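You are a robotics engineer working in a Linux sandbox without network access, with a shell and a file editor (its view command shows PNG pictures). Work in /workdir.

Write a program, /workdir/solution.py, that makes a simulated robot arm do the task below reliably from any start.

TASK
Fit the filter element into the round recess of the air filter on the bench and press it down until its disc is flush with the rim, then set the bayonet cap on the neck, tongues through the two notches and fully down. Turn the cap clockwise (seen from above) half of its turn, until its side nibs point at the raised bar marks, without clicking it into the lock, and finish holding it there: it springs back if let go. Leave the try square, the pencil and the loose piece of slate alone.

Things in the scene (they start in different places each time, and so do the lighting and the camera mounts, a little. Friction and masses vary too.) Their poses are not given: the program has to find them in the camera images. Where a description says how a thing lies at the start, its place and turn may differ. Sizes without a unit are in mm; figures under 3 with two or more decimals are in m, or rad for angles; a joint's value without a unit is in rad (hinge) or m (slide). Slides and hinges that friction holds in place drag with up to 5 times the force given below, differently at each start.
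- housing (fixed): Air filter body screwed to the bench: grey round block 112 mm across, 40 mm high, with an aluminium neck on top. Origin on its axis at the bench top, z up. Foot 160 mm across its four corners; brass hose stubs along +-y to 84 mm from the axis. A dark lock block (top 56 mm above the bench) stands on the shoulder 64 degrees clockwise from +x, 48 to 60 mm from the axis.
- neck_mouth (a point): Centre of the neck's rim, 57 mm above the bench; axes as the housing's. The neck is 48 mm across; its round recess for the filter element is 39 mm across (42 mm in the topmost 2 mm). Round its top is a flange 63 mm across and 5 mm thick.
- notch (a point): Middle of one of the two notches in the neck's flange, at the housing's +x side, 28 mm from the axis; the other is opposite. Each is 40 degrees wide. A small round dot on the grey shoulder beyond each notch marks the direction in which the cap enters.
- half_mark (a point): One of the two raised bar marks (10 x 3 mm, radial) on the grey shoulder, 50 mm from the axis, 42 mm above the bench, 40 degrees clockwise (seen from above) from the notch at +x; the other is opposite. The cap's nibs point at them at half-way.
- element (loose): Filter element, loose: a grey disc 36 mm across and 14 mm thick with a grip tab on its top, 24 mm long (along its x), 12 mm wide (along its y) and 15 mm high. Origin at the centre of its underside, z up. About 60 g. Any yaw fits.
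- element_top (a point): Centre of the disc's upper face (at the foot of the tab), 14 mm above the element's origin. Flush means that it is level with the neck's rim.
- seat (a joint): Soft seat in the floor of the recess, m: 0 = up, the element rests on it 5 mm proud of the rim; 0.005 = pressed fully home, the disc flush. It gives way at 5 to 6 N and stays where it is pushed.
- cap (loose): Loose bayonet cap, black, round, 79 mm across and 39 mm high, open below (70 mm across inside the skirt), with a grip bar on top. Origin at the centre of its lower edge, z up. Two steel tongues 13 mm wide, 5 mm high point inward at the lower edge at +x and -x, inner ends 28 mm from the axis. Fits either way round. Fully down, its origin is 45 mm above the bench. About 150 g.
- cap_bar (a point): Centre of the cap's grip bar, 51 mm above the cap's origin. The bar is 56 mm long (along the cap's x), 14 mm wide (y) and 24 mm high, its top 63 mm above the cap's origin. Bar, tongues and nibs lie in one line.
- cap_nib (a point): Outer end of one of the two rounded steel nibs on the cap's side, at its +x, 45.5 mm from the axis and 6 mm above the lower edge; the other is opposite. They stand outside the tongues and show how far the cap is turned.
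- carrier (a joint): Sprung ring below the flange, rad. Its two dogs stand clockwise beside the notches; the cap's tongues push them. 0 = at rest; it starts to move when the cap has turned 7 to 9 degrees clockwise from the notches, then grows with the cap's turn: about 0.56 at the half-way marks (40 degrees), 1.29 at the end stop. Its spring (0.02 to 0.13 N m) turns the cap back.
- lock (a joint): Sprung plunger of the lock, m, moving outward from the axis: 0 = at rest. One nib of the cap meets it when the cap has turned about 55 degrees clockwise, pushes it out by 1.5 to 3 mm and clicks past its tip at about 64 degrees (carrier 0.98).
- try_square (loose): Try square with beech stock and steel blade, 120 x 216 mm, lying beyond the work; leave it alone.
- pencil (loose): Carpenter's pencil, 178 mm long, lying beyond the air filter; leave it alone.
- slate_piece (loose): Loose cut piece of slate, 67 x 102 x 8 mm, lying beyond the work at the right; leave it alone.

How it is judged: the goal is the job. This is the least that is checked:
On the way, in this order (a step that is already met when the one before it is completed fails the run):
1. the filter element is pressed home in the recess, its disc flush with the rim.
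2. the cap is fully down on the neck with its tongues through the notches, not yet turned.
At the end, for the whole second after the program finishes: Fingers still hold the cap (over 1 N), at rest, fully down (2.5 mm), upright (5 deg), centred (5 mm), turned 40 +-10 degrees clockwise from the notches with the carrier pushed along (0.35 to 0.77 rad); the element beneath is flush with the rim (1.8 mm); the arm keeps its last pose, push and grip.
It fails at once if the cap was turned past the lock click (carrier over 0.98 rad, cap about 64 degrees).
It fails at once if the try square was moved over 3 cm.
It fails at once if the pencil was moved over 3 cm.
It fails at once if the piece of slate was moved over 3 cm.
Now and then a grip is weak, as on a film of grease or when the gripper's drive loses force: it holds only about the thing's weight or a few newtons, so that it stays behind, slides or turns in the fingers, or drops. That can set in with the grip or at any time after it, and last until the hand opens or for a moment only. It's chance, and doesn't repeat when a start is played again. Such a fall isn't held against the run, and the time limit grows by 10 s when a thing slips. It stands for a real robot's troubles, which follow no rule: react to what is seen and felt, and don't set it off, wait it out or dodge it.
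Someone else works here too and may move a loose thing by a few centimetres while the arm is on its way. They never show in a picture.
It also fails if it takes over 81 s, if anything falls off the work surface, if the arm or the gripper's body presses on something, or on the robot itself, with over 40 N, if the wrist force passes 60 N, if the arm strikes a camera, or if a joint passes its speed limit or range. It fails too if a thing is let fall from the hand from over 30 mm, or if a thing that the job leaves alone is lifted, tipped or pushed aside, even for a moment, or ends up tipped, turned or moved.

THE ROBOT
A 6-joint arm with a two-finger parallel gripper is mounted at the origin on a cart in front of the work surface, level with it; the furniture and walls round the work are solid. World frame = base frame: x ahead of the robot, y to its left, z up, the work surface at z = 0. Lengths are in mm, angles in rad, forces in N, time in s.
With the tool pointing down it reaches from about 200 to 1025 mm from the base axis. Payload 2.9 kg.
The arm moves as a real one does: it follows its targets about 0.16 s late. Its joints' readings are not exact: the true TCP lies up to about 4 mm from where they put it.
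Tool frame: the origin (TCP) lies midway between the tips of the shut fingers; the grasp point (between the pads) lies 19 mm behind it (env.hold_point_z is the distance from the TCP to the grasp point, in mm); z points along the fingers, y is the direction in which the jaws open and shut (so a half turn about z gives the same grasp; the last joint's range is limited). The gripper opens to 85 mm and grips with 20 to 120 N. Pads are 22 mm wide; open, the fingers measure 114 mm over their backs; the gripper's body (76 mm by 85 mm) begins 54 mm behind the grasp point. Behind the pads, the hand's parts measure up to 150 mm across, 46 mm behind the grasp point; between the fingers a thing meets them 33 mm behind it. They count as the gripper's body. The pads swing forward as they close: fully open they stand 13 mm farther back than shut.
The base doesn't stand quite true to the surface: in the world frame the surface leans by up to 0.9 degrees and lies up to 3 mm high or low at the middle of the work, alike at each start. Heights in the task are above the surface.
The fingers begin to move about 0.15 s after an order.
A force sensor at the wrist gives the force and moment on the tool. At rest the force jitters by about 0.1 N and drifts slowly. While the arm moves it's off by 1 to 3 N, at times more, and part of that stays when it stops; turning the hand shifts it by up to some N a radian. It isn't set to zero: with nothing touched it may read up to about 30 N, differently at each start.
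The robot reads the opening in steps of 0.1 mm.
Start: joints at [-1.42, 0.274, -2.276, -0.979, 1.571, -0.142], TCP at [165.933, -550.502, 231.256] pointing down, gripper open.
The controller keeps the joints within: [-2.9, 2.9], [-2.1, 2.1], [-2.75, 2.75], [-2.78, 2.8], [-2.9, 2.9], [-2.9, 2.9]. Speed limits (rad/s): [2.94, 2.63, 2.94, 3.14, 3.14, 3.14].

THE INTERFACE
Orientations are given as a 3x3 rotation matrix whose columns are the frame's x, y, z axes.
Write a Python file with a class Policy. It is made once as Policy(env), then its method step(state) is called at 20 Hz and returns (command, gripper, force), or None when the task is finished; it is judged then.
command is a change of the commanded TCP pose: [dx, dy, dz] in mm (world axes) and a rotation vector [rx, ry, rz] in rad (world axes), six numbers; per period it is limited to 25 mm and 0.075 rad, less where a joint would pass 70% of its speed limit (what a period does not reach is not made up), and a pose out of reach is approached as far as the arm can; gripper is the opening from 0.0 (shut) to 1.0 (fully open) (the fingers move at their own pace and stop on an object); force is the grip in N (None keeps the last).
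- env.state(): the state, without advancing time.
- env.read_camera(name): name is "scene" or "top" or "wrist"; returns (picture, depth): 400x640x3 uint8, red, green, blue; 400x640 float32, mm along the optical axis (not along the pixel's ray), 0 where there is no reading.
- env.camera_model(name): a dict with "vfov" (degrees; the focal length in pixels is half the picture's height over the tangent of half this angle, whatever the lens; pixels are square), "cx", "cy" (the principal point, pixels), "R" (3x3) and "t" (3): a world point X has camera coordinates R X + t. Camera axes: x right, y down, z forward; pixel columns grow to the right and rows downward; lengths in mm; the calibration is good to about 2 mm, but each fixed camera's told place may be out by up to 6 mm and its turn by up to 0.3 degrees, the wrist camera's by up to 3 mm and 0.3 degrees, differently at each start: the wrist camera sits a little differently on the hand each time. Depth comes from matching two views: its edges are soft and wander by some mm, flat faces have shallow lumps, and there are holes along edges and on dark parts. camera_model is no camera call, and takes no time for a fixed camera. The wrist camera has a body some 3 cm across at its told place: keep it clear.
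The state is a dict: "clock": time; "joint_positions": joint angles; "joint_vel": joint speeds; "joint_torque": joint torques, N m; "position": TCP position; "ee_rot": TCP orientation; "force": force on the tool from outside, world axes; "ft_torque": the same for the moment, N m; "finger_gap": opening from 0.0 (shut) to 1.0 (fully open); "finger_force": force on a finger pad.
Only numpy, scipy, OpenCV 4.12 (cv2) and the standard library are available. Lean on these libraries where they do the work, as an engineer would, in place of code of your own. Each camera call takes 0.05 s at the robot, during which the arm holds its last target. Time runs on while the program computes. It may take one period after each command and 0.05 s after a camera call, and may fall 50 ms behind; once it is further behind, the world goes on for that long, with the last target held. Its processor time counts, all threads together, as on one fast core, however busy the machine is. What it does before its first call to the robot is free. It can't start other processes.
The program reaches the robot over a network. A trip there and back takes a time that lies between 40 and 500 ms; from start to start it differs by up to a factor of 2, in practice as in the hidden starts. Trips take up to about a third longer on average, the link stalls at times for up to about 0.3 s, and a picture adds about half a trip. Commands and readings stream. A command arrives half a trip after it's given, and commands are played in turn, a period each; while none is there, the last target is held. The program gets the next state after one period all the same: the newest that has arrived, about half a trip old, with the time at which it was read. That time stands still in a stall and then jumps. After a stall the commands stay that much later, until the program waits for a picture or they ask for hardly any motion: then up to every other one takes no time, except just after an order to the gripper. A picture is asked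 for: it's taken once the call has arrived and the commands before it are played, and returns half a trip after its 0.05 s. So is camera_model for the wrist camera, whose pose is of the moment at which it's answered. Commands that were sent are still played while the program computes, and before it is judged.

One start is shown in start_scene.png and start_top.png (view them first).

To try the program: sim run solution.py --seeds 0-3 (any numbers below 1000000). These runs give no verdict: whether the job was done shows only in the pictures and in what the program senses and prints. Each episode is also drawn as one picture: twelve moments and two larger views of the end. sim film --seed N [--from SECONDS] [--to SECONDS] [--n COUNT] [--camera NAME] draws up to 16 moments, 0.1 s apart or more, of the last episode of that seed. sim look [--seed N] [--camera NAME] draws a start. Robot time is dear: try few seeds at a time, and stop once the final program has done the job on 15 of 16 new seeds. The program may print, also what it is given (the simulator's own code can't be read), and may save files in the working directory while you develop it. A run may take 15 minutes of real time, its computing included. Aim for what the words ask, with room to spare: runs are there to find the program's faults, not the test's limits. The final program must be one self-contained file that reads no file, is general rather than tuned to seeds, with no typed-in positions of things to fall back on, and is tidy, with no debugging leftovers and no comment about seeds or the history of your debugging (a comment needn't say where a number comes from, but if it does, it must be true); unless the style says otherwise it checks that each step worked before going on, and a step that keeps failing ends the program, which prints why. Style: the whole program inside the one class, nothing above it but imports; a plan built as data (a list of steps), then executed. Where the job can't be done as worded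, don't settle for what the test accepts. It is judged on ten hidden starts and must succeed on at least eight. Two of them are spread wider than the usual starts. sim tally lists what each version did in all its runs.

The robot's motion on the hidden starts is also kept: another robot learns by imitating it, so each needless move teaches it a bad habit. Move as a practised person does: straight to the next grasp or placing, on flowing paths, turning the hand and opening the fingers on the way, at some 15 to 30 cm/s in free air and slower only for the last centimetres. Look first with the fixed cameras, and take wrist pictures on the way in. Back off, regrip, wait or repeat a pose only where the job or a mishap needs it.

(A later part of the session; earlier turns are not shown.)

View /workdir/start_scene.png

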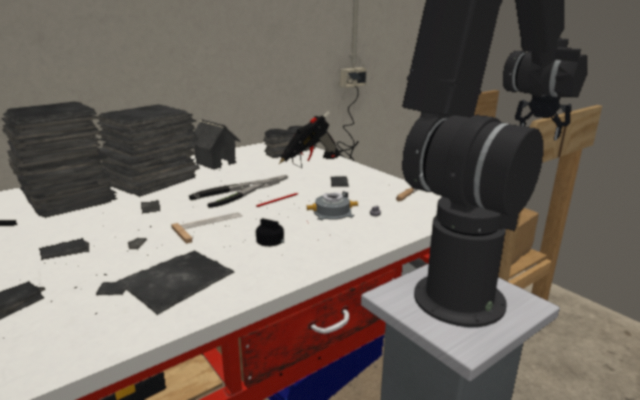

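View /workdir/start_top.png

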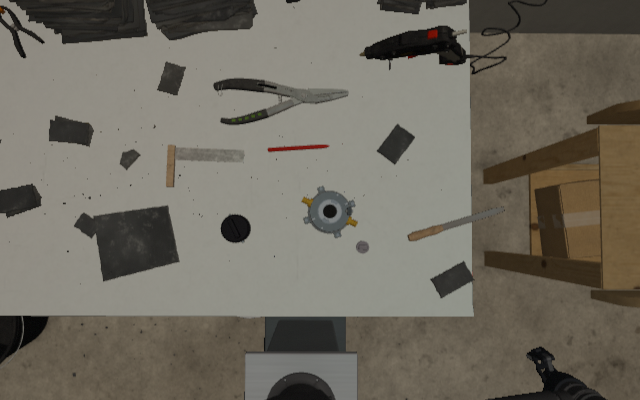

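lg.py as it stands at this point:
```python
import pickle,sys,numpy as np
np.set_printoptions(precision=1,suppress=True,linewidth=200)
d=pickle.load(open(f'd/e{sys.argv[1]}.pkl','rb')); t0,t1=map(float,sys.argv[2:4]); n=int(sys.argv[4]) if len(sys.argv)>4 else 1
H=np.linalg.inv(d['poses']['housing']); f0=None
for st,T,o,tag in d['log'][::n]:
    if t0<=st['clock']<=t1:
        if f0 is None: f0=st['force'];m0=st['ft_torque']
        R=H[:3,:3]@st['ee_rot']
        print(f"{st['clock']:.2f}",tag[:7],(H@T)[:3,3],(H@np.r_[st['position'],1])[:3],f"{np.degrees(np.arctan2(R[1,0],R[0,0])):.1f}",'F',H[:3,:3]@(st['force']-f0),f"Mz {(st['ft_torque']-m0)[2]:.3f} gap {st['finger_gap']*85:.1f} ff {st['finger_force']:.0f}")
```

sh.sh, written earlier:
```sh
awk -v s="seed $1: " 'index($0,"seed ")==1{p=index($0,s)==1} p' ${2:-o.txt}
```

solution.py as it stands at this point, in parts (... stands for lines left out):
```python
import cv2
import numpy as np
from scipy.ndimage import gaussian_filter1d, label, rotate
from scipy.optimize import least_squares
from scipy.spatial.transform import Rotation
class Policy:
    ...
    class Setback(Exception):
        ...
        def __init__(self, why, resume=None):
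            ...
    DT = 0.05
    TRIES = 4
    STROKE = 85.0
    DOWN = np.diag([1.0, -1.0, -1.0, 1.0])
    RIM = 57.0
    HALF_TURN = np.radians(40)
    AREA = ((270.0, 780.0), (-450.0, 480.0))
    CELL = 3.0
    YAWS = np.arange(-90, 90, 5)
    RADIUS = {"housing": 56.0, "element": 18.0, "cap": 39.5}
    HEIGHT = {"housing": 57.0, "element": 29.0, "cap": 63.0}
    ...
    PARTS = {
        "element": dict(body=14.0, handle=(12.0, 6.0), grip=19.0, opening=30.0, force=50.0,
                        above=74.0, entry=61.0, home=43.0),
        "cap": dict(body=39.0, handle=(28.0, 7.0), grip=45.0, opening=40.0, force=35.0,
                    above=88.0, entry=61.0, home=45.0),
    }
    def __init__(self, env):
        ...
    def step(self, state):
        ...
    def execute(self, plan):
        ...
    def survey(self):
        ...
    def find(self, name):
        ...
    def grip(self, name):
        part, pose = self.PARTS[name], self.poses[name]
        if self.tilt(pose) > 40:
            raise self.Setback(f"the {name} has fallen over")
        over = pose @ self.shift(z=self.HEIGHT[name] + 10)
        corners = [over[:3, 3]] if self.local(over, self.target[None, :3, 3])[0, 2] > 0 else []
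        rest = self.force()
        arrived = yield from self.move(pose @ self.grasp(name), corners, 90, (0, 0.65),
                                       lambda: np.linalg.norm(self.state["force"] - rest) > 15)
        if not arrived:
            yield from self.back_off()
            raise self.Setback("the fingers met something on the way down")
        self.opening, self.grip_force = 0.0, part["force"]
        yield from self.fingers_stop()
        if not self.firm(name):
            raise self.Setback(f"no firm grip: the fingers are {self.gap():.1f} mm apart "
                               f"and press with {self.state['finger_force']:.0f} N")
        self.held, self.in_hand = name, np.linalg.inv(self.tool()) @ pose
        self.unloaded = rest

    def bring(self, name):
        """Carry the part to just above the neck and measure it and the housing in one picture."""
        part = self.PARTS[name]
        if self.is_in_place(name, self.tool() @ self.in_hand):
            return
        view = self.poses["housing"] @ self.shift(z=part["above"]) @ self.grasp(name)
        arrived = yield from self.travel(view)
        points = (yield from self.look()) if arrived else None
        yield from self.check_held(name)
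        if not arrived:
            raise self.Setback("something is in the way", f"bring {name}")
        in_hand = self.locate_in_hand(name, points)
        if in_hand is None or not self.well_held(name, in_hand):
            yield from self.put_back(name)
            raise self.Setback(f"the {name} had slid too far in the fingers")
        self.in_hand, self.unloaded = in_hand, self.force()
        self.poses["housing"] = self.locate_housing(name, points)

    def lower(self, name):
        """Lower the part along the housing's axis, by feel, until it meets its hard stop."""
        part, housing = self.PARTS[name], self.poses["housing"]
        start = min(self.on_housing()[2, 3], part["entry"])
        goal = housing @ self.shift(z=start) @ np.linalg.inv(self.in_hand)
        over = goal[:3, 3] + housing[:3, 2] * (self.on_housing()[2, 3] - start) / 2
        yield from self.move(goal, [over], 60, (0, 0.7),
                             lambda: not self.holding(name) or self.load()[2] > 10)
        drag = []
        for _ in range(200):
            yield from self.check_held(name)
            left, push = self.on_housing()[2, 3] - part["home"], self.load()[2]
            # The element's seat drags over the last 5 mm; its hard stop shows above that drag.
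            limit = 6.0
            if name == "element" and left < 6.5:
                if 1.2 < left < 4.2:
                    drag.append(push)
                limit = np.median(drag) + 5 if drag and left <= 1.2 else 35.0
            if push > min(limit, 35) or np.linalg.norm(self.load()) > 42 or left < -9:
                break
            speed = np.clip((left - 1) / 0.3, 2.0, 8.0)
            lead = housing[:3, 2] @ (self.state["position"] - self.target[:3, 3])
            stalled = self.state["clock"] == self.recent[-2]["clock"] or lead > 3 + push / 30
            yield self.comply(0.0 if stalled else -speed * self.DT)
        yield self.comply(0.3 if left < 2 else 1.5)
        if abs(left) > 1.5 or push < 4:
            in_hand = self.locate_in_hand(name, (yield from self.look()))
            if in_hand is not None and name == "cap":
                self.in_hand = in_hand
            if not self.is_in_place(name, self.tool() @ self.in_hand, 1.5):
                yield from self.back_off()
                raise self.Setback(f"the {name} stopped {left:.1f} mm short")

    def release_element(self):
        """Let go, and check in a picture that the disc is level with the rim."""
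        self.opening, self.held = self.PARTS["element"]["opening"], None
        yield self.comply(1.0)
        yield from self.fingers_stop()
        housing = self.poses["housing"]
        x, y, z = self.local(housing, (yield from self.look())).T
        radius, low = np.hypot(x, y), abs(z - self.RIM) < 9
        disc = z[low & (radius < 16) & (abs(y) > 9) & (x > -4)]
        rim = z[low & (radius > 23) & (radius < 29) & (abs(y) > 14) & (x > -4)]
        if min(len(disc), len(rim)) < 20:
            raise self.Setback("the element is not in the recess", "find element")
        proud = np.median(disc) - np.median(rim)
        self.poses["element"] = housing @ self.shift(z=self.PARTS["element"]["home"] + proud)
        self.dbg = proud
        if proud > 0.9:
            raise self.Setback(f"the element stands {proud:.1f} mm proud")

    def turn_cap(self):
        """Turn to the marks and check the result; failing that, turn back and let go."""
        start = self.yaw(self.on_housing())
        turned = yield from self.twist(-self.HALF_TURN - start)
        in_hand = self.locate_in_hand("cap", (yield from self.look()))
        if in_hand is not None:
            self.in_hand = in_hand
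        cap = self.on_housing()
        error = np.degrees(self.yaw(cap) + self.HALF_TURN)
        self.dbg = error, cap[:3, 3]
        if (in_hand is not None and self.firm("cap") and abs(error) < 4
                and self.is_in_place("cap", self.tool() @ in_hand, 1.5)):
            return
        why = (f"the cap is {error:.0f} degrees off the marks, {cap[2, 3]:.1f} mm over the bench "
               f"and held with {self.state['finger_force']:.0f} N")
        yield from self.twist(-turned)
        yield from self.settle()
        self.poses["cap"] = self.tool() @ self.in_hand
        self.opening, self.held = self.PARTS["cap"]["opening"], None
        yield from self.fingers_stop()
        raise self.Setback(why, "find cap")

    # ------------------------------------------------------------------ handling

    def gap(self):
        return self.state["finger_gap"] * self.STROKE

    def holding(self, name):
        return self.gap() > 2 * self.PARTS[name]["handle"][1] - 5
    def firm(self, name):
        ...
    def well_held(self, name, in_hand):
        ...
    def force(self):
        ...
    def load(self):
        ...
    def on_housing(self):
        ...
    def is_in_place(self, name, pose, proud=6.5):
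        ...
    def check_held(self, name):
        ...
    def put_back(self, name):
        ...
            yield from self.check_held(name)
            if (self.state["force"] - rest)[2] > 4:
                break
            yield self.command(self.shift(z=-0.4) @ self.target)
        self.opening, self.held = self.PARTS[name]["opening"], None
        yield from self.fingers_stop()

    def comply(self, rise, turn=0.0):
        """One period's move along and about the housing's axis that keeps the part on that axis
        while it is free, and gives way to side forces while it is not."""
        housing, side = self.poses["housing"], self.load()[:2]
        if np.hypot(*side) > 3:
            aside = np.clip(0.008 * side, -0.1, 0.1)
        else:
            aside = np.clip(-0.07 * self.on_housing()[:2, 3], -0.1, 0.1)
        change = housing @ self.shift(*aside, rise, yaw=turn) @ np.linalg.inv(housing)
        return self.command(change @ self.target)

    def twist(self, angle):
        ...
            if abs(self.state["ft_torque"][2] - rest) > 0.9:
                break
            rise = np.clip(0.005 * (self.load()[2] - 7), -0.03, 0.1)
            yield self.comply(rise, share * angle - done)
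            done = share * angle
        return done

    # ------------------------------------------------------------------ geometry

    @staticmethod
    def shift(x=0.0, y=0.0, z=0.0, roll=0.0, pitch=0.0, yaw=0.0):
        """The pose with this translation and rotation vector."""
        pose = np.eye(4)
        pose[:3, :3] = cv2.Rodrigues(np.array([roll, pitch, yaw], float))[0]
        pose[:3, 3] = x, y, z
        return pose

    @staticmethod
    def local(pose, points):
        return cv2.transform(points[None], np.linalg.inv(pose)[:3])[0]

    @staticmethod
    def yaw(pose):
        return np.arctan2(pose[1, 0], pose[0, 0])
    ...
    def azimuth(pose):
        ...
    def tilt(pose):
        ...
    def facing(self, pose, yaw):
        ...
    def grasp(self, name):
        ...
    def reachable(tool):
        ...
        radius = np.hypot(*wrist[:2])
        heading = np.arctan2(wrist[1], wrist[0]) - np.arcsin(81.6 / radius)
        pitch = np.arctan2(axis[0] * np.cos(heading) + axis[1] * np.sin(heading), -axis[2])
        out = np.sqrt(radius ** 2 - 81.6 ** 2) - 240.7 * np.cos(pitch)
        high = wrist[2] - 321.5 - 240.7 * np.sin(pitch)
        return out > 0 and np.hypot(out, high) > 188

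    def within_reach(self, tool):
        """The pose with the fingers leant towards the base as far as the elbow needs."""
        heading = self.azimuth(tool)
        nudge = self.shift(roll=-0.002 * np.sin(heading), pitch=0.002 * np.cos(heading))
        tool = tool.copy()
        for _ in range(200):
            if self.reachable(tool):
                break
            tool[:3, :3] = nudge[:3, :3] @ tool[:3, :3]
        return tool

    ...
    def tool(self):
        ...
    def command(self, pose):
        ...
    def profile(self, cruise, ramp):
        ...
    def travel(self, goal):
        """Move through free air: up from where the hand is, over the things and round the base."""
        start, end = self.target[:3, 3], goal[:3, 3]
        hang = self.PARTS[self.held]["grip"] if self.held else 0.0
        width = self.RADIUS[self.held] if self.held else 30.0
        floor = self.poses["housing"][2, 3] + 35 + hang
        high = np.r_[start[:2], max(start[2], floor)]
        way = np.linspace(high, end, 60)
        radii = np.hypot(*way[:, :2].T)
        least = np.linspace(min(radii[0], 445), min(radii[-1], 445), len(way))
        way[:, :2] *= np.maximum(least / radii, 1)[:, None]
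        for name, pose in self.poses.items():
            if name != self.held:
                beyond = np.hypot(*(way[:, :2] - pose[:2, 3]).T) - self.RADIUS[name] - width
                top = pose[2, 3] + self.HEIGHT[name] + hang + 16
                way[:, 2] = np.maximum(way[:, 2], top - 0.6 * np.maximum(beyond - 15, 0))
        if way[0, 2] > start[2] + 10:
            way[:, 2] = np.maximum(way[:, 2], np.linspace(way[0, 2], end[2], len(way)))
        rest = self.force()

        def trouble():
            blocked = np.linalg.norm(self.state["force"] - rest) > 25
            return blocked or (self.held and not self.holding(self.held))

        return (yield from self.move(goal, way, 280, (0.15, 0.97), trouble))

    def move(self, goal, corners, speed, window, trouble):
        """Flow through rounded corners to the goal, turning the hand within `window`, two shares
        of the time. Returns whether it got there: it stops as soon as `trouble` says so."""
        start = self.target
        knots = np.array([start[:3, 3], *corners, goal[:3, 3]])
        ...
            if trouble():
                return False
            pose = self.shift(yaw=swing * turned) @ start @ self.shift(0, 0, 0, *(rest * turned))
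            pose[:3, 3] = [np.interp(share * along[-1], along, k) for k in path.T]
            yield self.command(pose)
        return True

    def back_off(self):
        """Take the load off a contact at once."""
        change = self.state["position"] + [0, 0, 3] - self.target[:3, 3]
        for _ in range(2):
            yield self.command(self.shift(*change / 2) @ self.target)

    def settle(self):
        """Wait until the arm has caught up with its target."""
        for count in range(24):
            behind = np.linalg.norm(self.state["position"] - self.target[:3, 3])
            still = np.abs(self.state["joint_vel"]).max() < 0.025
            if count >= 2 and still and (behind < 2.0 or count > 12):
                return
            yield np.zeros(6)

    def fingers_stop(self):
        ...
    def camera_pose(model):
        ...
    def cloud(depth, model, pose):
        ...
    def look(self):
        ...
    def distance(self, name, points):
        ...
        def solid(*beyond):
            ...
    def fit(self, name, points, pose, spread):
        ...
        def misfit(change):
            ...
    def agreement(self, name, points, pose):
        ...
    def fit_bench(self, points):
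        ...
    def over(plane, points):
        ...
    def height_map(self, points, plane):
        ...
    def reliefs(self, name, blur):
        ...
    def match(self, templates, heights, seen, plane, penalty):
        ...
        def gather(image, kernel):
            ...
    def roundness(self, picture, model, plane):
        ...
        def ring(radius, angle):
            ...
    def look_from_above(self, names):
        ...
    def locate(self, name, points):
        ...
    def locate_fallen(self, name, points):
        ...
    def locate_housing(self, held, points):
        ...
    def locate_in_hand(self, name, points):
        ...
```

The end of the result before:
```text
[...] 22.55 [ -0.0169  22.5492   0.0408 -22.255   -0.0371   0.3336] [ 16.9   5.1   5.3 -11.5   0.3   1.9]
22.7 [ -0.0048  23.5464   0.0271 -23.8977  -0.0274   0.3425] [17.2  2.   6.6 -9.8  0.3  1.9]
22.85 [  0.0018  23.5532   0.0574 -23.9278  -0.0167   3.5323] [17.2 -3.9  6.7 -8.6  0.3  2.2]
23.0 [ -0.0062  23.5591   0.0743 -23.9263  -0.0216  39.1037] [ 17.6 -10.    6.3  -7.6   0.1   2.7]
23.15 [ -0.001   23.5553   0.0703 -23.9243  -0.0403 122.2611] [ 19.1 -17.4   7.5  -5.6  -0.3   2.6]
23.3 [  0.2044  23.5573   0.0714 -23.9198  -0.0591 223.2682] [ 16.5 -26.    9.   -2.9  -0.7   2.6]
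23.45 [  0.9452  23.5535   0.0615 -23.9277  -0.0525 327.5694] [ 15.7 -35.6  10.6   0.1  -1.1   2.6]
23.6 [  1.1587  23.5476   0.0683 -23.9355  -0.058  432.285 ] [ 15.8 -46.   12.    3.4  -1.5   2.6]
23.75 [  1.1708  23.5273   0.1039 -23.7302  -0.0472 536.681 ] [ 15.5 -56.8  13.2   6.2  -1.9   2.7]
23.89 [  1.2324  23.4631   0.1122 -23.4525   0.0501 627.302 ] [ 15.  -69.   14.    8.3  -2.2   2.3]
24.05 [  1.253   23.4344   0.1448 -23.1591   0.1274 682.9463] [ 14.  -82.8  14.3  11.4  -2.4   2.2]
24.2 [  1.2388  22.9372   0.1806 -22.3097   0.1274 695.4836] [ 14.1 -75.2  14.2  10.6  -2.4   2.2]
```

```bash
cd /workdir; python3 - <<'E'
s=open('solution.py').read()
def between(a,b,new):
    global s
    i=s.index(a); j=s.index(b,i) if b else len(s); s=s[:i]+new+s[j:]
def rep(a,b):
    global s
    assert a in s,a
    s=s.replace(a,b)
between("        drag = []","    def release_element",'''        left, push = yield from self.feel_down(name)
        yield self.ease(0.9 if left < 2 else 2.0)
        if abs(left) > 1.5 or push < 4:
            in_hand = self.locate_in_hand(name, (yield from self.look()))
            if in_hand is not None:
                self.in_hand = in_hand
            if not self.is_in_place(name, self.tool() @ self.in_hand, 6.5 if name == "element" else 2):
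                raise self.Setback(f"the {name} stopped {left:.1f} mm short")

''')
rep("        yield self.comply(1.0)\n","")
between("        start = self.yaw(self.on_housing())","        in_hand = self.locate_in_hand(\"cap\"",'''        turned = yield from self.twist(-self.HALF_TURN - self.yaw(self.on_housing()))
        self.unloaded = self.force() if abs(self.load()[2]) < 4 else self.unloaded
        yield from self.feel_down("cap")
''')
between("        yield from self.twist(-turned)","    # ------------------------------------------------------------------ handling",'''        yield self.ease(0.9)
        yield from self.twist(-turned)
        yield from self.settle()
        x, y, _ = self.on_housing()[:3, 3]
        self.poses["cap"] = self.poses["housing"] @ self.shift(x, y, self.PARTS["cap"]["home"])
        seated = in_hand is not None and self.is_in_place("cap", self.tool() @ in_hand)
        self.opening, self.held = self.PARTS["cap"]["opening"], None
        yield from self.fingers_stop()
        raise self.Setback(why, "grip cap" if seated else "find cap")

''')
between("    def comply(","    # ------------------------------------------------------------------ geometry",'''    def feel_down(self, name):
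        """Creep down the housing's axis to a stop. Returns the way still left and the push."""
        housing, home = self.poses["housing"], self.PARTS[name]["home"]
        drag = []
        for _ in range(200):
            yield from self.check_held(name)
            place, load = self.on_housing()[:3, 3], self.load()
            left, push = place[2] - home, load[2]
            # The element's seat drags over the last 5 mm; its hard stop shows above that drag.
            limit = 5.0
            if name == "element" and left < 6.5:
                if 1.2 < left < 4.2:
                    drag.append(push)
                limit = min(np.median(drag) + 5, 35) if drag and left <= 1.2 else 35
            if push > limit or np.linalg.norm(load) > 42 or left < -9:
                break
            lead = housing[:3, 2] @ (self.state["position"] - self.target[:3, 3])
            speed = np.clip(min((left - 1) / 0.3, (left - lead) / 0.15), 2.0, 8.0)
            if self.state["clock"] == self.recent[-2]["clock"] or lead > 6:
                speed = 0.0
            # Keep to the axis while the part is free, and give way once it rubs.
            aside = 0.008 * load[:2] if np.hypot(*load[:2]) > 3 else -0.05 * place[:2]
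            change = housing[:3, :3] @ np.r_[np.clip(aside, -0.1, 0.1), -speed * self.DT]
            yield self.command(self.shift(*change) @ self.target)
        return left, push

    def twist(self, angle):
        """Turn the cap about the housing's axis; returns how far, which is less if it jams."""
        housing = self.poses["housing"]
        axis = housing @ self.shift(*self.on_housing()[:2, 3] / 2)
        rest, done = self.state["ft_torque"][2], 0.0
        for count, share in enumerate(self.profile(abs(angle) / 0.7, 0.35)):
            if abs(self.state["ft_torque"][2] - rest) > 0.9:
                break
            turn = axis @ self.shift(yaw=share * angle - done) @ np.linalg.inv(axis)
            push = self.load()[2] if count > 6 else 0.0
            relief = np.clip(0.008 * (push - np.clip(push, -6, 6)), -0.15, 0.15)
            yield self.ease(relief, turn @ self.target)
            done = share * angle
        return done

    def ease(self, rise, tool=None):
        """Raise the hand a hair by the wrist's first joint alone. A small straight lift would
        press it down instead, because the shoulder sticks for a while when it reverses."""
        tool = self.target if tool is None else tool
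        pivot, heading = self.wrist_pivot(tool)
        rock = self.shift(0, 0, 0, *(rise / self.WRIST * np.array([heading[1], -heading[0], 0])))
        return self.command(self.shift(*pivot) @ rock @ self.shift(*-pivot) @ tool)

''')
between("    @staticmethod\n    def reachable","    def within_reach",'''    def wrist_pivot(self, tool):
        """A point on the axis of the wrist's first joint, and the arm's level heading."""
        axis = tool[:3, 2]
        wrist = tool[:3, 3] - self.HAND * axis
        angle = np.arctan2(wrist[1], wrist[0]) - np.arcsin(self.SIDEWAYS / np.hypot(*wrist[:2]))
        heading = np.array([np.cos(angle), np.sin(angle), 0])
        link = -axis[2] * heading + [0, 0, axis @ heading]
        return wrist - self.WRIST * link / np.linalg.norm(link), heading

    def reachable(self, tool):
        """Whether the elbow stays clear of its limit, which it meets close to the base."""
        pivot, heading = self.wrist_pivot(tool)
        out = pivot @ heading
        return out > 0 and np.hypot(out, pivot[2] - self.SHOULDER) > self.FOLDED

''')
rep("    DOWN = np","""    # The arm: shoulder height, the hand's offset from the arm's plane, wrist link, last link
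    # with the gripper, and the least distance from shoulder to wrist that the elbow allows.
    SHOULDER, SIDEWAYS, WRIST, HAND, FOLDED = 321.5, 81.6, 240.7, 226.9, 188.0
    DOWN = np""")
between("    def back_off","    def settle","")
rep("            yield from self.back_off()\n            raise self.Setback(\"the fingers met","            yield self.ease(3.0, self.tool())\n            raise self.Setback(\"the fingers met")
rep('''        self.held, self.in_hand = name, np.linalg.inv(self.tool()) @ pose
        self.unloaded = rest
''','''        self.held, self.in_hand = name, np.linalg.inv(self.tool()) @ pose
        self.unloaded = rest
        yield self.ease(0.8)
''')
rep('''        arrived = yield from self.travel(view)
        points = (yield from self.look()) if arrived else None
        yield from self.check_held(name)
        if not arrived:
            raise self.Setback("something is in the way", f"bring {name}")
''','''        yield from self.travel(view)
        points = yield from self.look()
        yield from self.check_held(name)
''')
rep('''        return (yield from self.move(goal, way, 280, (0.15, 0.97), trouble))
''','''        if not (yield from self.move(goal, way, 280, (0.15, 0.97), trouble)):
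            if self.held:
                yield from self.check_held(self.held)
            yield self.ease(3.0, self.tool())
            raise self.Setback("something is in the way", self.held and f"bring {self.held}")
''')
open('solution.py','w').write(s)
E
cat solution.py devtail.py > dev.py; sim run dev.py --seeds 12,17,6,20,21 > o.txt; cat > su.sh <<'E'
grep -E "^seed [0-9]+:|peaks|id | s, |Done|Giving|lean [^0]|Error|failed|Trace|float64" ${1:-o.txt} | sed 's/(forces smoothed.*limit)//'
E
sh su.sh
```

```text
seed 12: ran (26.32 s, 0.7 s of it while the program computed)
  peaks : {'wrist_N': 25.17, 'joint_speed': 0.31}
    id 34699
        -> (np.float64(-0.5966058484981227), array([ 0.19, -0.44, 45.22]))
    Done: the cap is held at the half-way marks.
seed 17: ran (26.23 s, 0.63 s of it while the program computed)
  peaks : {'wrist_N': 31.26, 'joint_speed': 0.41}
    id 104090
        -> (np.float64(0.35084772613770104), array([ 0.33,  0.1 , 45.  ]))
    Done: the cap is held at the half-way marks.
seed 6: ran (36.85 s, 0.85 s of it while the program computed)
  peaks : {'wrist_N': 29.54, 'joint_speed': 0.42}
    id 40797
    14.2 s, release element: the element stands 5.0 mm proud
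    14.6 s, grip element: the fingers met something on the way down
        locate_fallen [439.4   6.1  45.8] [ 0.6  0.7 -5.5] 0.27s ('fallen', np.float64(0.9866349866349866))
        locate [439.4   6.1  45.8] [ 0.6  0.7 -5.5] 0.40s ('fallen', np.float64(0.9866349866349866))
    19.2 s, release element: the element stands 3.9 mm proud
        -> (np.float64(-0.18184407779709555), array([ 0.57, -0.21, 45.34]))
    Done: the cap is held at the half-way marks.
    lean 4.0
seed 20: ran (26.07 s, 0.82 s of it while the program computed)
  peaks : {'wrist_N': 18.71, 'joint_speed': 0.38}; upsets: ['element was moved 26 mm at 2.1 s']
    id 89167
        -> (np.float64(0.6293690136048266), array([ 0.25,  0.07, 45.12]))
    Done: the cap is held at the half-way marks.
seed 21: ran (24.35 s, 0.7 s of it while the program computed)
  peaks : {'wrist_N': 28.9, 'joint_speed': 0.42}
    id 52899
        -> (np.float64(0.08637248644413437), array([ 1.35, -0.05, 45.41]))
    Done: the cap is held at the half-way marks.
```

```bash
cd /workdir; sh sh.sh 6;  python3 lg.py 40797 10.5 15.2 2; python3 lg.py 40797 17 19.3 2; python3 lg.py 104090 21.5 26 2;python3 lg.py 52899 19.5 26 2
```

```text
seed 6: ran (36.85 s, 0.85 s of it while the program computed)
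  peaks (forces smoothed over 0.04 s; joint_speed as a share of its limit): {'wrist_N': 29.54, 'joint_speed': 0.42}
  printed:
    id 40797
    [0.0] survey
    [0.0] find element
        locate [ 454.7 -232.1   -4.7] [ 1.1 -0.  21.2] 0.14s 0.9502513892564171
    [3.1] grip element
    [6.1] bring element
        locate_in_hand [ 1.9  0.2 19.8] [0.  3.7 0.4] 0.08s 0.98084619782733
        locate_housing [440.8   6.4  -0.8] [ 0.7  0.5 -6.7] 0.14s 0.98084619782733
    [8.2] lower element
        locate_in_hand [-0.2 -0.2 12.8] [-0.   2.8 -0.3] 0.05s 0.9876160990712074
        -> [ 0.3  0.3 48.3] [0.4 0.4 5.2]
    [13.6] release_element
    14.2 s, release element: the element stands 5.0 mm proud
    [14.2] grip element
    14.6 s, grip element: the fingers met something on the way down
    [14.6] find element
        locate_fallen [439.4   6.1  45.8] [ 0.6  0.7 -5.5] 0.27s ('fallen', np.float64(0.9866349866349866))
        locate [439.4   6.1  45.8] [ 0.6  0.7 -5.5] 0.40s ('fallen', np.float64(0.9866349866349866))
    [16.0] grip element
    [17.7] bring element
    [17.7] lower element
        -> [-0.6 -0.2 43.6] [-2.2  2.6  5.9]
    [18.6] release_element
    19.2 s, release element: the element stands 3.9 mm proud
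    [19.2] grip element
    [20.5] bring element
    [20.5] lower element
        -> [ 1.7 -0.  42.9] [-6.3  1.1 21. ]
    [23.5] release_element
        -> -0.03216417907166402
    [24.5] find cap
        locate [554.6 182.9   1.1] [  0.5   0.6 -25.4] 0.12s 0.9353523996908158
    [26.4] grip cap
    [28.0] bring cap
        locate_in_hand [ 3.   0.3 46. ] [ 0.   4.  -0.6] 0.07s 0.9585231643098041
        locate_housing [440.4   5.3  -1.1] [ 0.6  0.5 -6.5] 0.09s 0.9585231643098041
    [29.9] lower cap
        -> [ 0.4  0.3 45.1] [-2.8  0.3 11.4]
    [33.6] turn_cap
        locate_in_hand [ 2.7  0.1 45.9] [ 0.1  3.5 -0.3] 0.08s 0.9531014565544952
        -> (np.float64(-0.18184407779709555), array([ 0.57, -0.21, 45.34]))
    Done: the cap is held at the half-way marks.
    lean 4.0
10.53 lower e [-0.4  1.4 69.2] [-0.9  1.2 71.6] 0.3 F [0. 0. 0.] Mz 0.000 gap 11.3 ff 17
10.64 lower e [-0.4  1.4 68.4] [-0.9  1.2 70.7] 0.3 F [-0.5 -1.   0.4] Mz -0.002 gap 11.3 ff 17
10.74 lower e [-0.3  1.4 67.6] [-1.   1.2 69.9] 0.3 F [-0.3 -0.6 -0. ] Mz -0.011 gap 11.3 ff 17
10.83 lower e [-0.2  1.4 66.8] [-1.1  1.2 69.2] 0.3 F [ 0.2 -1.   0.3] Mz 0.007 gap 11.3 ff 17
10.94 lower e [-0.2  1.4 66. ] [-1.1  1.2 68.3] 0.3 F [-0.5 -0.9  2.6] Mz 0.003 gap 11.3 ff 17
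11.03 lower e [-0.1  1.4 65.2] [-1.2  1.2 67.5] 0.3 F [-0.8 -0.6  2.8] Mz 0.016 gap 11.3 ff 17
11.14 lower e [ 0.   1.4 64.4] [-1.3  1.2 66.6] 0.3 F [ 0.3 -0.6  2.5] Mz 0.004 gap 11.3 ff 17
11.24 lower e [ 0.1  1.4 63.8] [-1.5  1.2 65.7] 0.3 F [ 0.  -0.7  2.5] Mz 0.007 gap 11.4 ff 17
11.34 lower e [ 0.3  1.4 63.5] [-1.6  1.2 64.9] 0.3 F [ 0.1 -0.3  2.7] Mz 0.007 gap 11.4 ff 17
11.44 lower e [ 0.4  1.4 63.3] [-1.8  1.2 64.1] 0.3 F [-0.5 -0.4  2.5] Mz 0.004 gap 11.4 ff 17
11.53 lower e [ 0.5  1.3 63.1] [-1.2  1.1 63.7] 0.3 F [-1.   0.2  2.2] Mz 0.009 gap 11.4 ff 17
11.63 lower e [ 0.5  1.4 62.9] [-0.2  1.1 63.6] 0.3 F [-0.7 -0.7  0.9] Mz 0.010 gap 11.4 ff 17
11.73 lower e [ 0.5  1.4 62.7] [ 0.3  1.1 63.6] 0.3 F [-0.7 -0.2  1. ] Mz 0.000 gap 11.4 ff 17
11.84 lower e [ 0.4  1.4 62.5] [ 0.5  1.  63.5] 0.3 F [-0.7 -0.2  2.1] Mz 0.008 gap 11.4 ff 17
11.94 lower e [ 0.3  1.4 62.3] [ 0.5  1.  63.3] 0.3 F [-0.9 -0.1  2.1] Mz 0.001 gap 11.4 ff 17
12.04 lower e [ 0.2  1.4 62.1] [ 0.5  1.  63.1] 0.3 F [-0.8  0.5  2.5] Mz -0.010 gap 11.4 ff 17
12.14 lower e [ 0.1  1.4 61.9] [ 0.6  1.  62.9] 0.3 F [-0.4  0.4  2.3] Mz -0.017 gap 11.4 ff 17
12.22 lower e [ 0.   1.4 61.7] [ 0.6  1.  62.8] 0.3 F [-0.4  0.6  2.4] Mz -0.023 gap 11.4 ff 17
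12.22 lower e [-0.   1.4 61.7] [ 0.6  1.  62.8] 0.3 F [-0.4  0.6  2.4] Mz -0.023 gap 11.4 ff 17
12.44 lower e [-0.1  1.4 61.5] [ 0.6  1.  62.4] 0.3 F [-0.1  0.6  2.8] Mz -0.016 gap 11.4 ff 17
12.53 lower e [-0.2  1.4 61.3] [ 0.6  1.  62.3] 0.3 F [-0.6  0.6  2.6] Mz -0.009 gap 11.4 ff 17
12.63 lower e [-0.3  1.5 61.1] [ 0.7  1.  62.3] 0.3 F [-0.8  0.5  2.4] Mz -0.010 gap 11.4 ff 17
12.73 lower e [-0.5  1.5 60.9] [ 0.8  1.  62.2] 0.3 F [-0.9  0.6  2.5] Mz -0.006 gap 11.4 ff 17
12.84 lower e [-0.6  1.5 60.7] [ 0.8  1.  62. ] 0.3 F [-0.6  1.1  2.2] Mz -0.010 gap 11.4 ff 17
12.94 lower e [-0.7  1.5 60.5] [ 0.8  1.  61.8] 0.3 F [-0.2  1.3  2.4] Mz -0.010 gap 11.4 ff 17
13.04 lower e [-0.8  1.5 60.3] [ 0.9  1.1 61.7] 0.3 F [-0.4 -1.1  1.9] Mz 0.011 gap 11.4 ff 17
13.13 lower e [-0.9  1.5 60.1] [ 0.9  1.1 61.5] 0.3 F [-0.4 -0.6  3.4] Mz 0.006 gap 11.4 ff 17
13.24 lower e [-1.1  1.5 59.9] [ 1.1  1.1 61.4] 0.3 F [-0.8 -0.6  5.6] Mz 0.010 gap 11.6 ff 17
13.34 lower e [-0.3  1.5 60.7] [ 1.2  1.1 61.4] 0.3 F [-0.7 -0.6  7.5] Mz 0.010 gap 11.6 ff 17
13.43 lower e [-0.3  1.5 60.7] [ 1.4  1.1 61.3] 0.3 F [-1.5 -0.3  9.5] Mz 0.008 gap 11.6 ff 17
13.68 release [-0.3  1.5 60.7] [ 1.4  1.1 61.4] 0.3 F [ 0.5 -0.6  4.5] Mz 0.007 gap 11.7 ff 14
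13.78 release [-0.3  1.5 60.7] [ 1.2  1.1 61.4] 0.3 F [ 1.3 -0.6  4.8] Mz 0.009 gap 11.7 ff 14
13.88 release [-0.3  1.5 60.7] [ 0.8  1.1 61.3] 0.2 F [ 0.2 -1.1  3.4] Mz 0.017 gap 17.5 ff 1
13.98 release [-0.3  1.5 60.7] [ 0.1  1.1 61.2] 0.2 F [-0.3 -0.4  0.2] Mz 0.015 gap 29.9 ff 0
14.08 grip el [-0.3  1.5 60.7] [-0.   1.2 61.2] 0.2 F [-0.2 -0.8  0.3] Mz 0.010 gap 30.0 ff 0
14.31 grip el [-0.2  1.4 60.9] [-0.   1.2 61.2] 0.2 F [-0.2 -0.5  0.3] Mz 0.015 gap 30.0 ff 0
14.40 grip el [-0.2  1.4 61.9] [-0.   1.2 61.2] 0.2 F [-0.1 -0.6  0.3] Mz 0.006 gap 30.0 ff 0
14.50 grip el [-0.   1.3 63.4] [-0.1  1.2 61.2] 0.2 F [-0.  -0.7  0.5] Mz 0.010 gap 30.0 ff 0
14.59 grip el [ 1.4  1.1 62.6] [-1.6  1.2 59.8] 0.2 F [ 8.5 -0.7 12.9] Mz -0.028 gap 30.0 ff 6
14.59 find el [ 1.4  1.1 63.3] [-1.6  1.2 59.8] 0.2 F [ 8.5 -0.7 12.9] Mz -0.028 gap 30.0 ff 6
14.59 find el [ 1.4  1.1 67.9] [-1.6  1.2 59.8] 0.2 F [ 8.5 -0.7 12.9] Mz -0.028 gap 30.0 ff 6
14.91 find el [ 1.3  1.2 77.9] [-4.1  1.4 61.9] -0.0 F [-0.6 -0.1  0.3] Mz -0.005 gap 30.0 ff 0
15.01 find el [-0.1  1.4 91.8] [-0.7  1.2 64.8] -0.0 F [-0.2 -0.7  1.3] Mz -0.001 gap 30.0 ff 0
15.10 find el [ -8.9   1.5 102.4] [ 1.9  1.1 65.7] -0.0 F [ 0.1 -0.1  0.7] Mz 0.003 gap 30.0 ff 0
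17.05 grip el [-1.4  1.1 66.9] [-2.   1.1 81.6] 1.0 F [0. 0. 0.] Mz 0.000 gap 30.0 ff 0
17.05 grip el [-1.4  1.1 66.5] [-2.   1.1 81.6] 1.0 F [0. 0. 0.] Mz 0.000 gap 30.0 ff 0
17.28 grip el [-1.4  1.1 66.5] [-3.4  1.5 66.8] 1.1 F [-0.7  1.  -0.5] Mz -0.005 gap 30.0 ff 0
17.38 grip el [-1.4  1.1 66.5] [-2.3  1.5 67. ] 1.1 F [0.1 1.8 0. ] Mz 0.001 gap 30.0 ff 0
17.48 grip el [-1.4  1.1 66.5] [-1.4  1.6 67.8] 1.1 F [ 0.6  1.3 -0.1] Mz 0.006 gap 30.0 ff 0
17.58 grip el [-1.4  1.1 66.5] [-1.2  1.4 67.8] 1.1 F [ 0.4  1.2 -0.4] Mz 0.002 gap 16.7 ff 0
17.68 grip el [-0.6  1.1 67.3] [-1.1  1.2 67.8] 1.0 F [-3.4  2.8  9. ] Mz 0.014 gap 10.1 ff 51
17.78 lower e [-0.7  1.1 66.5] [-1.   1.1 67.7] 1.0 F [-4.   3.8 11.1] Mz -0.003 gap 10.1 ff 51
17.88 lower e [-0.8  1.1 65.7] [-1.   1.1 67.7] 1.0 F [-4.1  3.7 10. ] Mz 0.005 gap 10.1 ff 51
17.98 lower e [-0.6  1.1 64.9] [-0.6  1.1 68. ] 1.0 F [-0.   1.2 -0.5] Mz -0.000 gap 10.1 ff 50
18.07 lower e [-0.5  1.1 64.4] [-0.5  1.1 67.4] 1.0 F [0.2 0.7 0.7] Mz -0.000 gap 11.8 ff 5
18.18 lower e [-0.4  1.1 64.2] [-0.8  1.1 66.1] 1.0 F [0.6 0.7 0.6] Mz 0.004 gap 11.8 ff 3
18.28 lower e [-0.2  1.1 64. ] [-0.7  1.1 65.2] 1.0 F [0.1 1.1 0.5] Mz 0.005 gap 11.8 ff 3
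18.38 lower e [-0.1  1.1 63.8] [-0.3  1.  64.8] 1.0 F [-0.2  1.6  0.4] Mz -0.003 gap 11.8 ff 3
18.48 lower e [-0.   1.1 63.6] [-0.1  1.  64.6] 1.0 F [-0.   1.7  0.4] Mz -0.003 gap 11.8 ff 3
18.58 release [ 0.9  1.1 64.5] [ 0.1  0.8 64.7] 1.0 F [-1.9  3.5  5.8] Mz -0.023 gap 10.2 ff 53
18.68 release [ 0.9  1.1 64.5] [ 0.2  0.8 64.7] 1.0 F [-5.1  5.  11.7] Mz -0.031 gap 10.2 ff 54
18.78 release [ 0.9  1.1 64.5] [ 0.4  0.7 64.7] 1.0 F [-0.3  1.3  0.7] Mz 0.011 gap 10.2 ff 53
18.88 release [ 0.9  1.1 64.5] [ 0.6  0.7 64.8] 1.0 F [-0.  1.  0.] Mz 0.010 gap 16.1 ff 0
18.98 release [ 0.9  1.1 64.5] [ 0.7  0.7 64.8] 1.0 F [0.1 1.  0.2] Mz 0.006 gap 29.5 ff 0
19.08 grip el [ 0.9  1.1 64.5] [ 0.8  0.7 64.9] 1.0 F [-0.2  1.   0.3] Mz 0.008 gap 30.0 ff 0
21.55 lower c [-0.4  1.3 92.1] [-0.4 -0.4 94.4] 0.2 F [0. 0. 0.] Mz 0.000 gap 13.0 ff 36
21.65 lower c [-0.4  1.4 91.3] [-0.4 -0.3 93.6] 0.2 F [-0.3  0.3  0. ] Mz 0.003 gap 13.0 ff 36
21.75 lower c [-0.4  1.4 90.8] [-0.4  0.3 92.8] 0.3 F [-0.9  0.1 -0.1] Mz -0.007 gap 13.0 ff 36
21.84 lower c [-0.4  1.3 90.6] [-0.4  0.7 92.1] 0.3 F [-0.3  0.2 -0.2] Mz 0.001 gap 13.0 ff 36
21.94 lower c [-0.4  1.3 90.4] [-0.4  0.9 91.4] 0.3 F [-0.4 -0.1  0.1] Mz -0.003 gap 13.0 ff 36
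22.04 lower c [-0.4  1.2 90.2] [-0.5  0.9 91.1] 0.3 F [-0.3 -0.1 -0.1] Mz 0.005 gap 13.0 ff 36
22.14 lower c [-0.4  1.1 90. ] [-0.4  0.9 90.9] 0.2 F [-0.3 -0.1 -0.1] Mz -0.005 gap 13.0 ff 36
22.24 lower c [-0.4  1.1 89.8] [-0.4  0.9 90.8] 0.2 F [-0.5 -0.   0.1] Mz -0.008 gap 13.0 ff 36
22.35 lower c [-0.4  1.  89.6] [-0.4  0.9 90.5] 0.2 F [-0.5  0.1  0.1] Mz -0.012 gap 13.0 ff 36
22.44 lower c [-0.4  0.9 89.4] [-0.3  0.9 90.5] 0.2 F [-0.8 -0.5  3.3] Mz 0.002 gap 13.0 ff 36
22.55 lower c [ 0.5  0.8 90.2] [-0.2  0.9 90.4] 0.2 F [-1.2 -1.   6.8] Mz 0.023 gap 13.0 ff 37
22.64 turn_ca [ 0.5  0.8 90.2] [-0.1  0.9 90.4] 0.2 F [-2.1 -0.4  9.7] Mz 0.017 gap 13.0 ff 37
22.75 turn_ca [ 0.5  0.8 90.2] [ 0.1  0.9 90.4] 0.2 F [-1.1  0.4  3.9] Mz 0.008 gap 13.0 ff 36
22.85 turn_ca [ 0.5  0.8 90.2] [ 0.3  0.8 90.5] 0.2 F [-1.6  0.3  3.9] Mz 0.010 gap 13.0 ff 36
22.95 turn_ca [ 0.5  0.8 90.2] [ 0.3  0.8 90.5] -1.2 F [-1.  -0.6  3.1] Mz 0.009 gap 13.0 ff 36
23.05 turn_ca [ 0.6  0.7 90.2] [ 0.3  0.8 90.5] -3.8 F [-0.8 -0.1  3.5] Mz 0.009 gap 13.0 ff 36
23.10 turn_ca [ 0.6  0.7 90.2] [ 0.3  0.8 90.5] -5.4 F [-1.7  0.2  2.6] Mz -0.006 gap 13.0 ff 36
23.25 turn_ca [ 0.6  0.7 90.2] [ 0.3  0.8 90.5] -10.7 F [-0.8 -1.6  4.5] Mz 0.019 gap 13.0 ff 36
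23.35 turn_ca [ 0.6  0.6 90.2] [ 0.3  0.8 90.5] -13.6 F [-2.1 -1.6  3.9] Mz 0.010 gap 13.0 ff 36
23.45 turn_ca [ 0.7  0.6 90.2] [ 0.3  0.8 90.5] -17.2 F [-1.6 -1.9  4.5] Mz 0.007 gap 13.0 ff 36
23.54 turn_ca [ 0.7  0.5 90.2] [ 0.3  0.8 90.5] -20.8 F [-3.6 -3.2  4. ] Mz -0.004 gap 13.0 ff 36
23.65 turn_ca [ 0.7  0.5 90.2] [ 0.3  0.8 90.5] -25.1 F [-2.3 -2.   3.2] Mz -0.014 gap 13.0 ff 36
23.75 turn_ca [ 0.7  0.5 90.2] [ 0.3  0.8 90.5] -29.1 F [-1.8 -2.   3.3] Mz -0.031 gap 13.0 ff 36
23.85 turn_ca [ 0.7  0.5 90.2] [ 0.3  0.8 90.5] -33.0 F [-2.5 -2.8  4.4] Mz -0.067 gap 13.0 ff 36
23.94 turn_ca [ 0.7  0.4 90.1] [ 0.3  0.8 90.5] -36.1 F [-2.8 -1.9  3.6] Mz -0.085 gap 13.0 ff 36
24.04 turn_ca [ 0.6  0.4 89.9] [ 0.3  0.8 90.5] -38.3 F [-2.1 -2.   4.4] Mz -0.090 gap 13.0 ff 36
24.15 turn_ca [ 0.5  0.4 89.7] [ 0.3  0.8 90.5] -39.3 F [-2.4 -1.9  4.1] Mz -0.095 gap 13.0 ff 36
24.25 turn_ca [ 0.5  0.3 89.5] [ 0.3  0.6 90.5] -39.6 F [-2.6 -0.6  3.5] Mz -0.135 gap 13.0 ff 36
24.35 turn_ca [ 0.4  0.3 89.3] [ 0.3  0.4 90.5] -39.7 F [-2.3  0.1  3.9] Mz -0.147 gap 13.0 ff 36
24.45 turn_ca [ 0.4  0.4 89.1] [ 0.2  0.3 90.5] -39.7 F [-2.2 -0.1  4.2] Mz -0.149 gap 13.0 ff 36
24.55 turn_ca [ 0.3  0.4 88.9] [ 0.3  0.2 90.5] -39.7 F [-2.1 -0.4  6.1] Mz -0.139 gap 13.0 ff 37
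24.64 turn_ca [ 0.3  0.4 88.9] [ 0.3  0.  90.3] -39.7 F [-2.5 -0.9 33.1] Mz -0.155 gap 13.0 ff 40
19.51 lower c [ 0.1  0.6 95.3] [ 0.2 -0.4 97.8] -0.1 F [0. 0. 0.] Mz 0.000 gap 13.1 ff 36
19.62 lower c [ 0.1  0.7 94.5] [ 0.2 -0.4 96.9] -0.1 F [ 0.1 -0.8  0. ] Mz 0.009 gap 13.1 ff 36
19.71 lower c [ 0.1  0.7 93.7] [ 0.2 -0.4 96.2] -0.1 F [ 0.3 -0.6  0.6] Mz -0.002 gap 13.1 ff 36
19.81 lower c [ 0.1  0.8 92.9] [ 0.1 -0.4 95.3] -0.1 F [ 0.4 -0.4  0.5] Mz -0.003 gap 13.1 ff 36
19.92 lower c [ 0.1  0.8 92.1] [ 0.  -0.3 94.5] -0.1 F [ 0.4 -0.4 -0.3] Mz 0.007 gap 13.1 ff 36
20.02 lower c [ 0.2  0.8 91.3] [-0.2  0.1 93.6] -0.0 F [ 0.2 -0.6  0.4] Mz 0.007 gap 13.1 ff 36
20.12 lower c [ 0.2  0.8 90.8] [-0.3  0.3 92.8] -0.0 F [ 0.1 -0.3 -0.5] Mz 0.017 gap 13.1 ff 36
20.21 lower c [ 0.3  0.8 90.6] [-0.4  0.4 92. ] 0.0 F [-0.2 -0.7  0. ] Mz 0.012 gap 13.1 ff 36
20.32 lower c [ 0.4  0.8 90.4] [-0.5  0.4 91.2] 0.0 F [-0.2 -0.8 -0.1] Mz 0.019 gap 13.1 ff 36
20.42 lower c [ 0.5  0.8 90.2] [-0.6  0.4 90.8] -0.0 F [-0.1 -0.6  1.9] Mz 0.024 gap 13.1 ff 36
20.52 lower c [ 1.3  1.  91. ] [-0.4  0.4 90.8] -0.1 F [-1.2 -1.1  5. ] Mz 0.018 gap 13.1 ff 36
20.61 turn_ca [ 1.3  1.  91. ] [-0.3  0.4 90.8] -0.1 F [-2.  -1.3  8.8] Mz 0.023 gap 13.1 ff 37
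20.72 turn_ca [ 1.4  0.9 91. ] [-0.2  0.5 90.8] -0.1 F [-0.8 -0.9  2.2] Mz 0.012 gap 13.1 ff 36
20.81 turn_ca [ 1.4  0.8 91. ] [-0.   0.5 90.9] -0.2 F [-0.1 -0.6  1. ] Mz 0.015 gap 13.1 ff 36
20.91 turn_ca [ 1.4  0.7 91. ] [ 0.1  0.5 90.9] -1.0 F [-0.1 -0.9  0.8] Mz 0.021 gap 13.1 ff 36
21.02 turn_ca [ 1.5  0.6 91. ] [ 0.3  0.6 91. ] -3.4 F [-0.   0.5  0.1] Mz 0.025 gap 13.1 ff 36
21.12 turn_ca [ 1.5  0.4 91. ] [ 0.8  0.7 91.2] -6.8 F [ 0.4 -0.   0.4] Mz 0.031 gap 13.1 ff 36
21.21 turn_ca [ 1.5  0.3 91. ] [ 0.8  0.7 91.2] -10.3 F [-0.  -1.7  0.1] Mz 0.090 gap 13.1 ff 36
21.32 turn_ca [ 1.5  0.2 91. ] [ 0.8  0.7 91.2] -14.5 F [-0.9 -2.4  0.3] Mz 0.121 gap 13.1 ff 36
21.42 turn_ca [ 1.5  0.1 91. ] [ 0.8  0.7 91.2] -18.5 F [-1.8 -1.8  0.3] Mz 0.139 gap 13.1 ff 36
21.52 turn_ca [ 1.5 -0.1 91. ] [ 0.8  0.7 91.2] -22.5 F [-1.8 -2.4  0.3] Mz 0.165 gap 13.1 ff 36
21.61 turn_ca [ 1.5 -0.2 91. ] [ 0.8  0.5 91.2] -26.2 F [-2.6 -2.5  0. ] Mz 0.175 gap 13.1 ff 36
21.71 turn_ca [ 1.5 -0.3 91. ] [ 0.9  0.4 91.2] -30.2 F [-3.4 -1.3  0.3] Mz 0.213 gap 13.1 ff 36
21.82 turn_ca [ 1.5 -0.3 91. ] [ 0.9  0.3 91.2] -34.4 F [-2.8 -1.7 -0.9] Mz 0.223 gap 13.1 ff 36
21.91 turn_ca [ 1.4 -0.3 90.9] [ 0.9  0.2 91.2] -37.2 F [-2.5 -0.8 -0. ] Mz 0.225 gap 13.1 ff 36
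22.02 turn_ca [ 1.4 -0.4 90.7] [ 1.   0.1 91.2] -39.2 F [-2.6 -1.1  0.1] Mz 0.223 gap 13.1 ff 36
22.12 turn_ca [ 1.3 -0.4 90.5] [ 1.  -0.2 91.2] -39.8 F [-2.2 -1.7  0.1] Mz 0.230 gap 13.1 ff 36
22.21 turn_ca [ 1.2 -0.3 90.3] [ 1.3 -0.4 91.1] -40.0 F [-2.8 -1.6 -0.4] Mz 0.243 gap 13.1 ff 36
22.32 turn_ca [ 1.  -0.3 90.1] [ 1.7 -0.4 91.1] -40.1 F [-2.5 -1.5 -0.6] Mz 0.249 gap 13.1 ff 36
22.42 turn_ca [ 0.9 -0.3 89.9] [ 1.7 -0.4 91.1] -40.1 F [-2.3 -1.6 -0.4] Mz 0.229 gap 13.1 ff 36
22.52 turn_ca [ 0.7 -0.2 89.7] [ 1.7 -0.6 91.1] -40.1 F [-1.7 -2.3 -0.9] Mz 0.231 gap 13.1 ff 36
22.61 turn_ca [ 0.5 -0.2 89.5] [ 1.7 -0.6 91.1] -40.1 F [-1.7 -2.4 -0.8] Mz 0.224 gap 13.1 ff 36
22.71 turn_ca [ 0.4 -0.1 89.4] [ 1.7 -0.6 91. ] -40.1 F [ 0.4 -3.4  5.6] Mz 0.225 gap 13.1 ff 37
22.81 turn_ca [ 0.4 -0.1 89.4] [ 1.8 -0.6 90.8] -40.2 F [-4.5 -6.2 20.7] Mz 0.265 gap 13.1 ff 39
```

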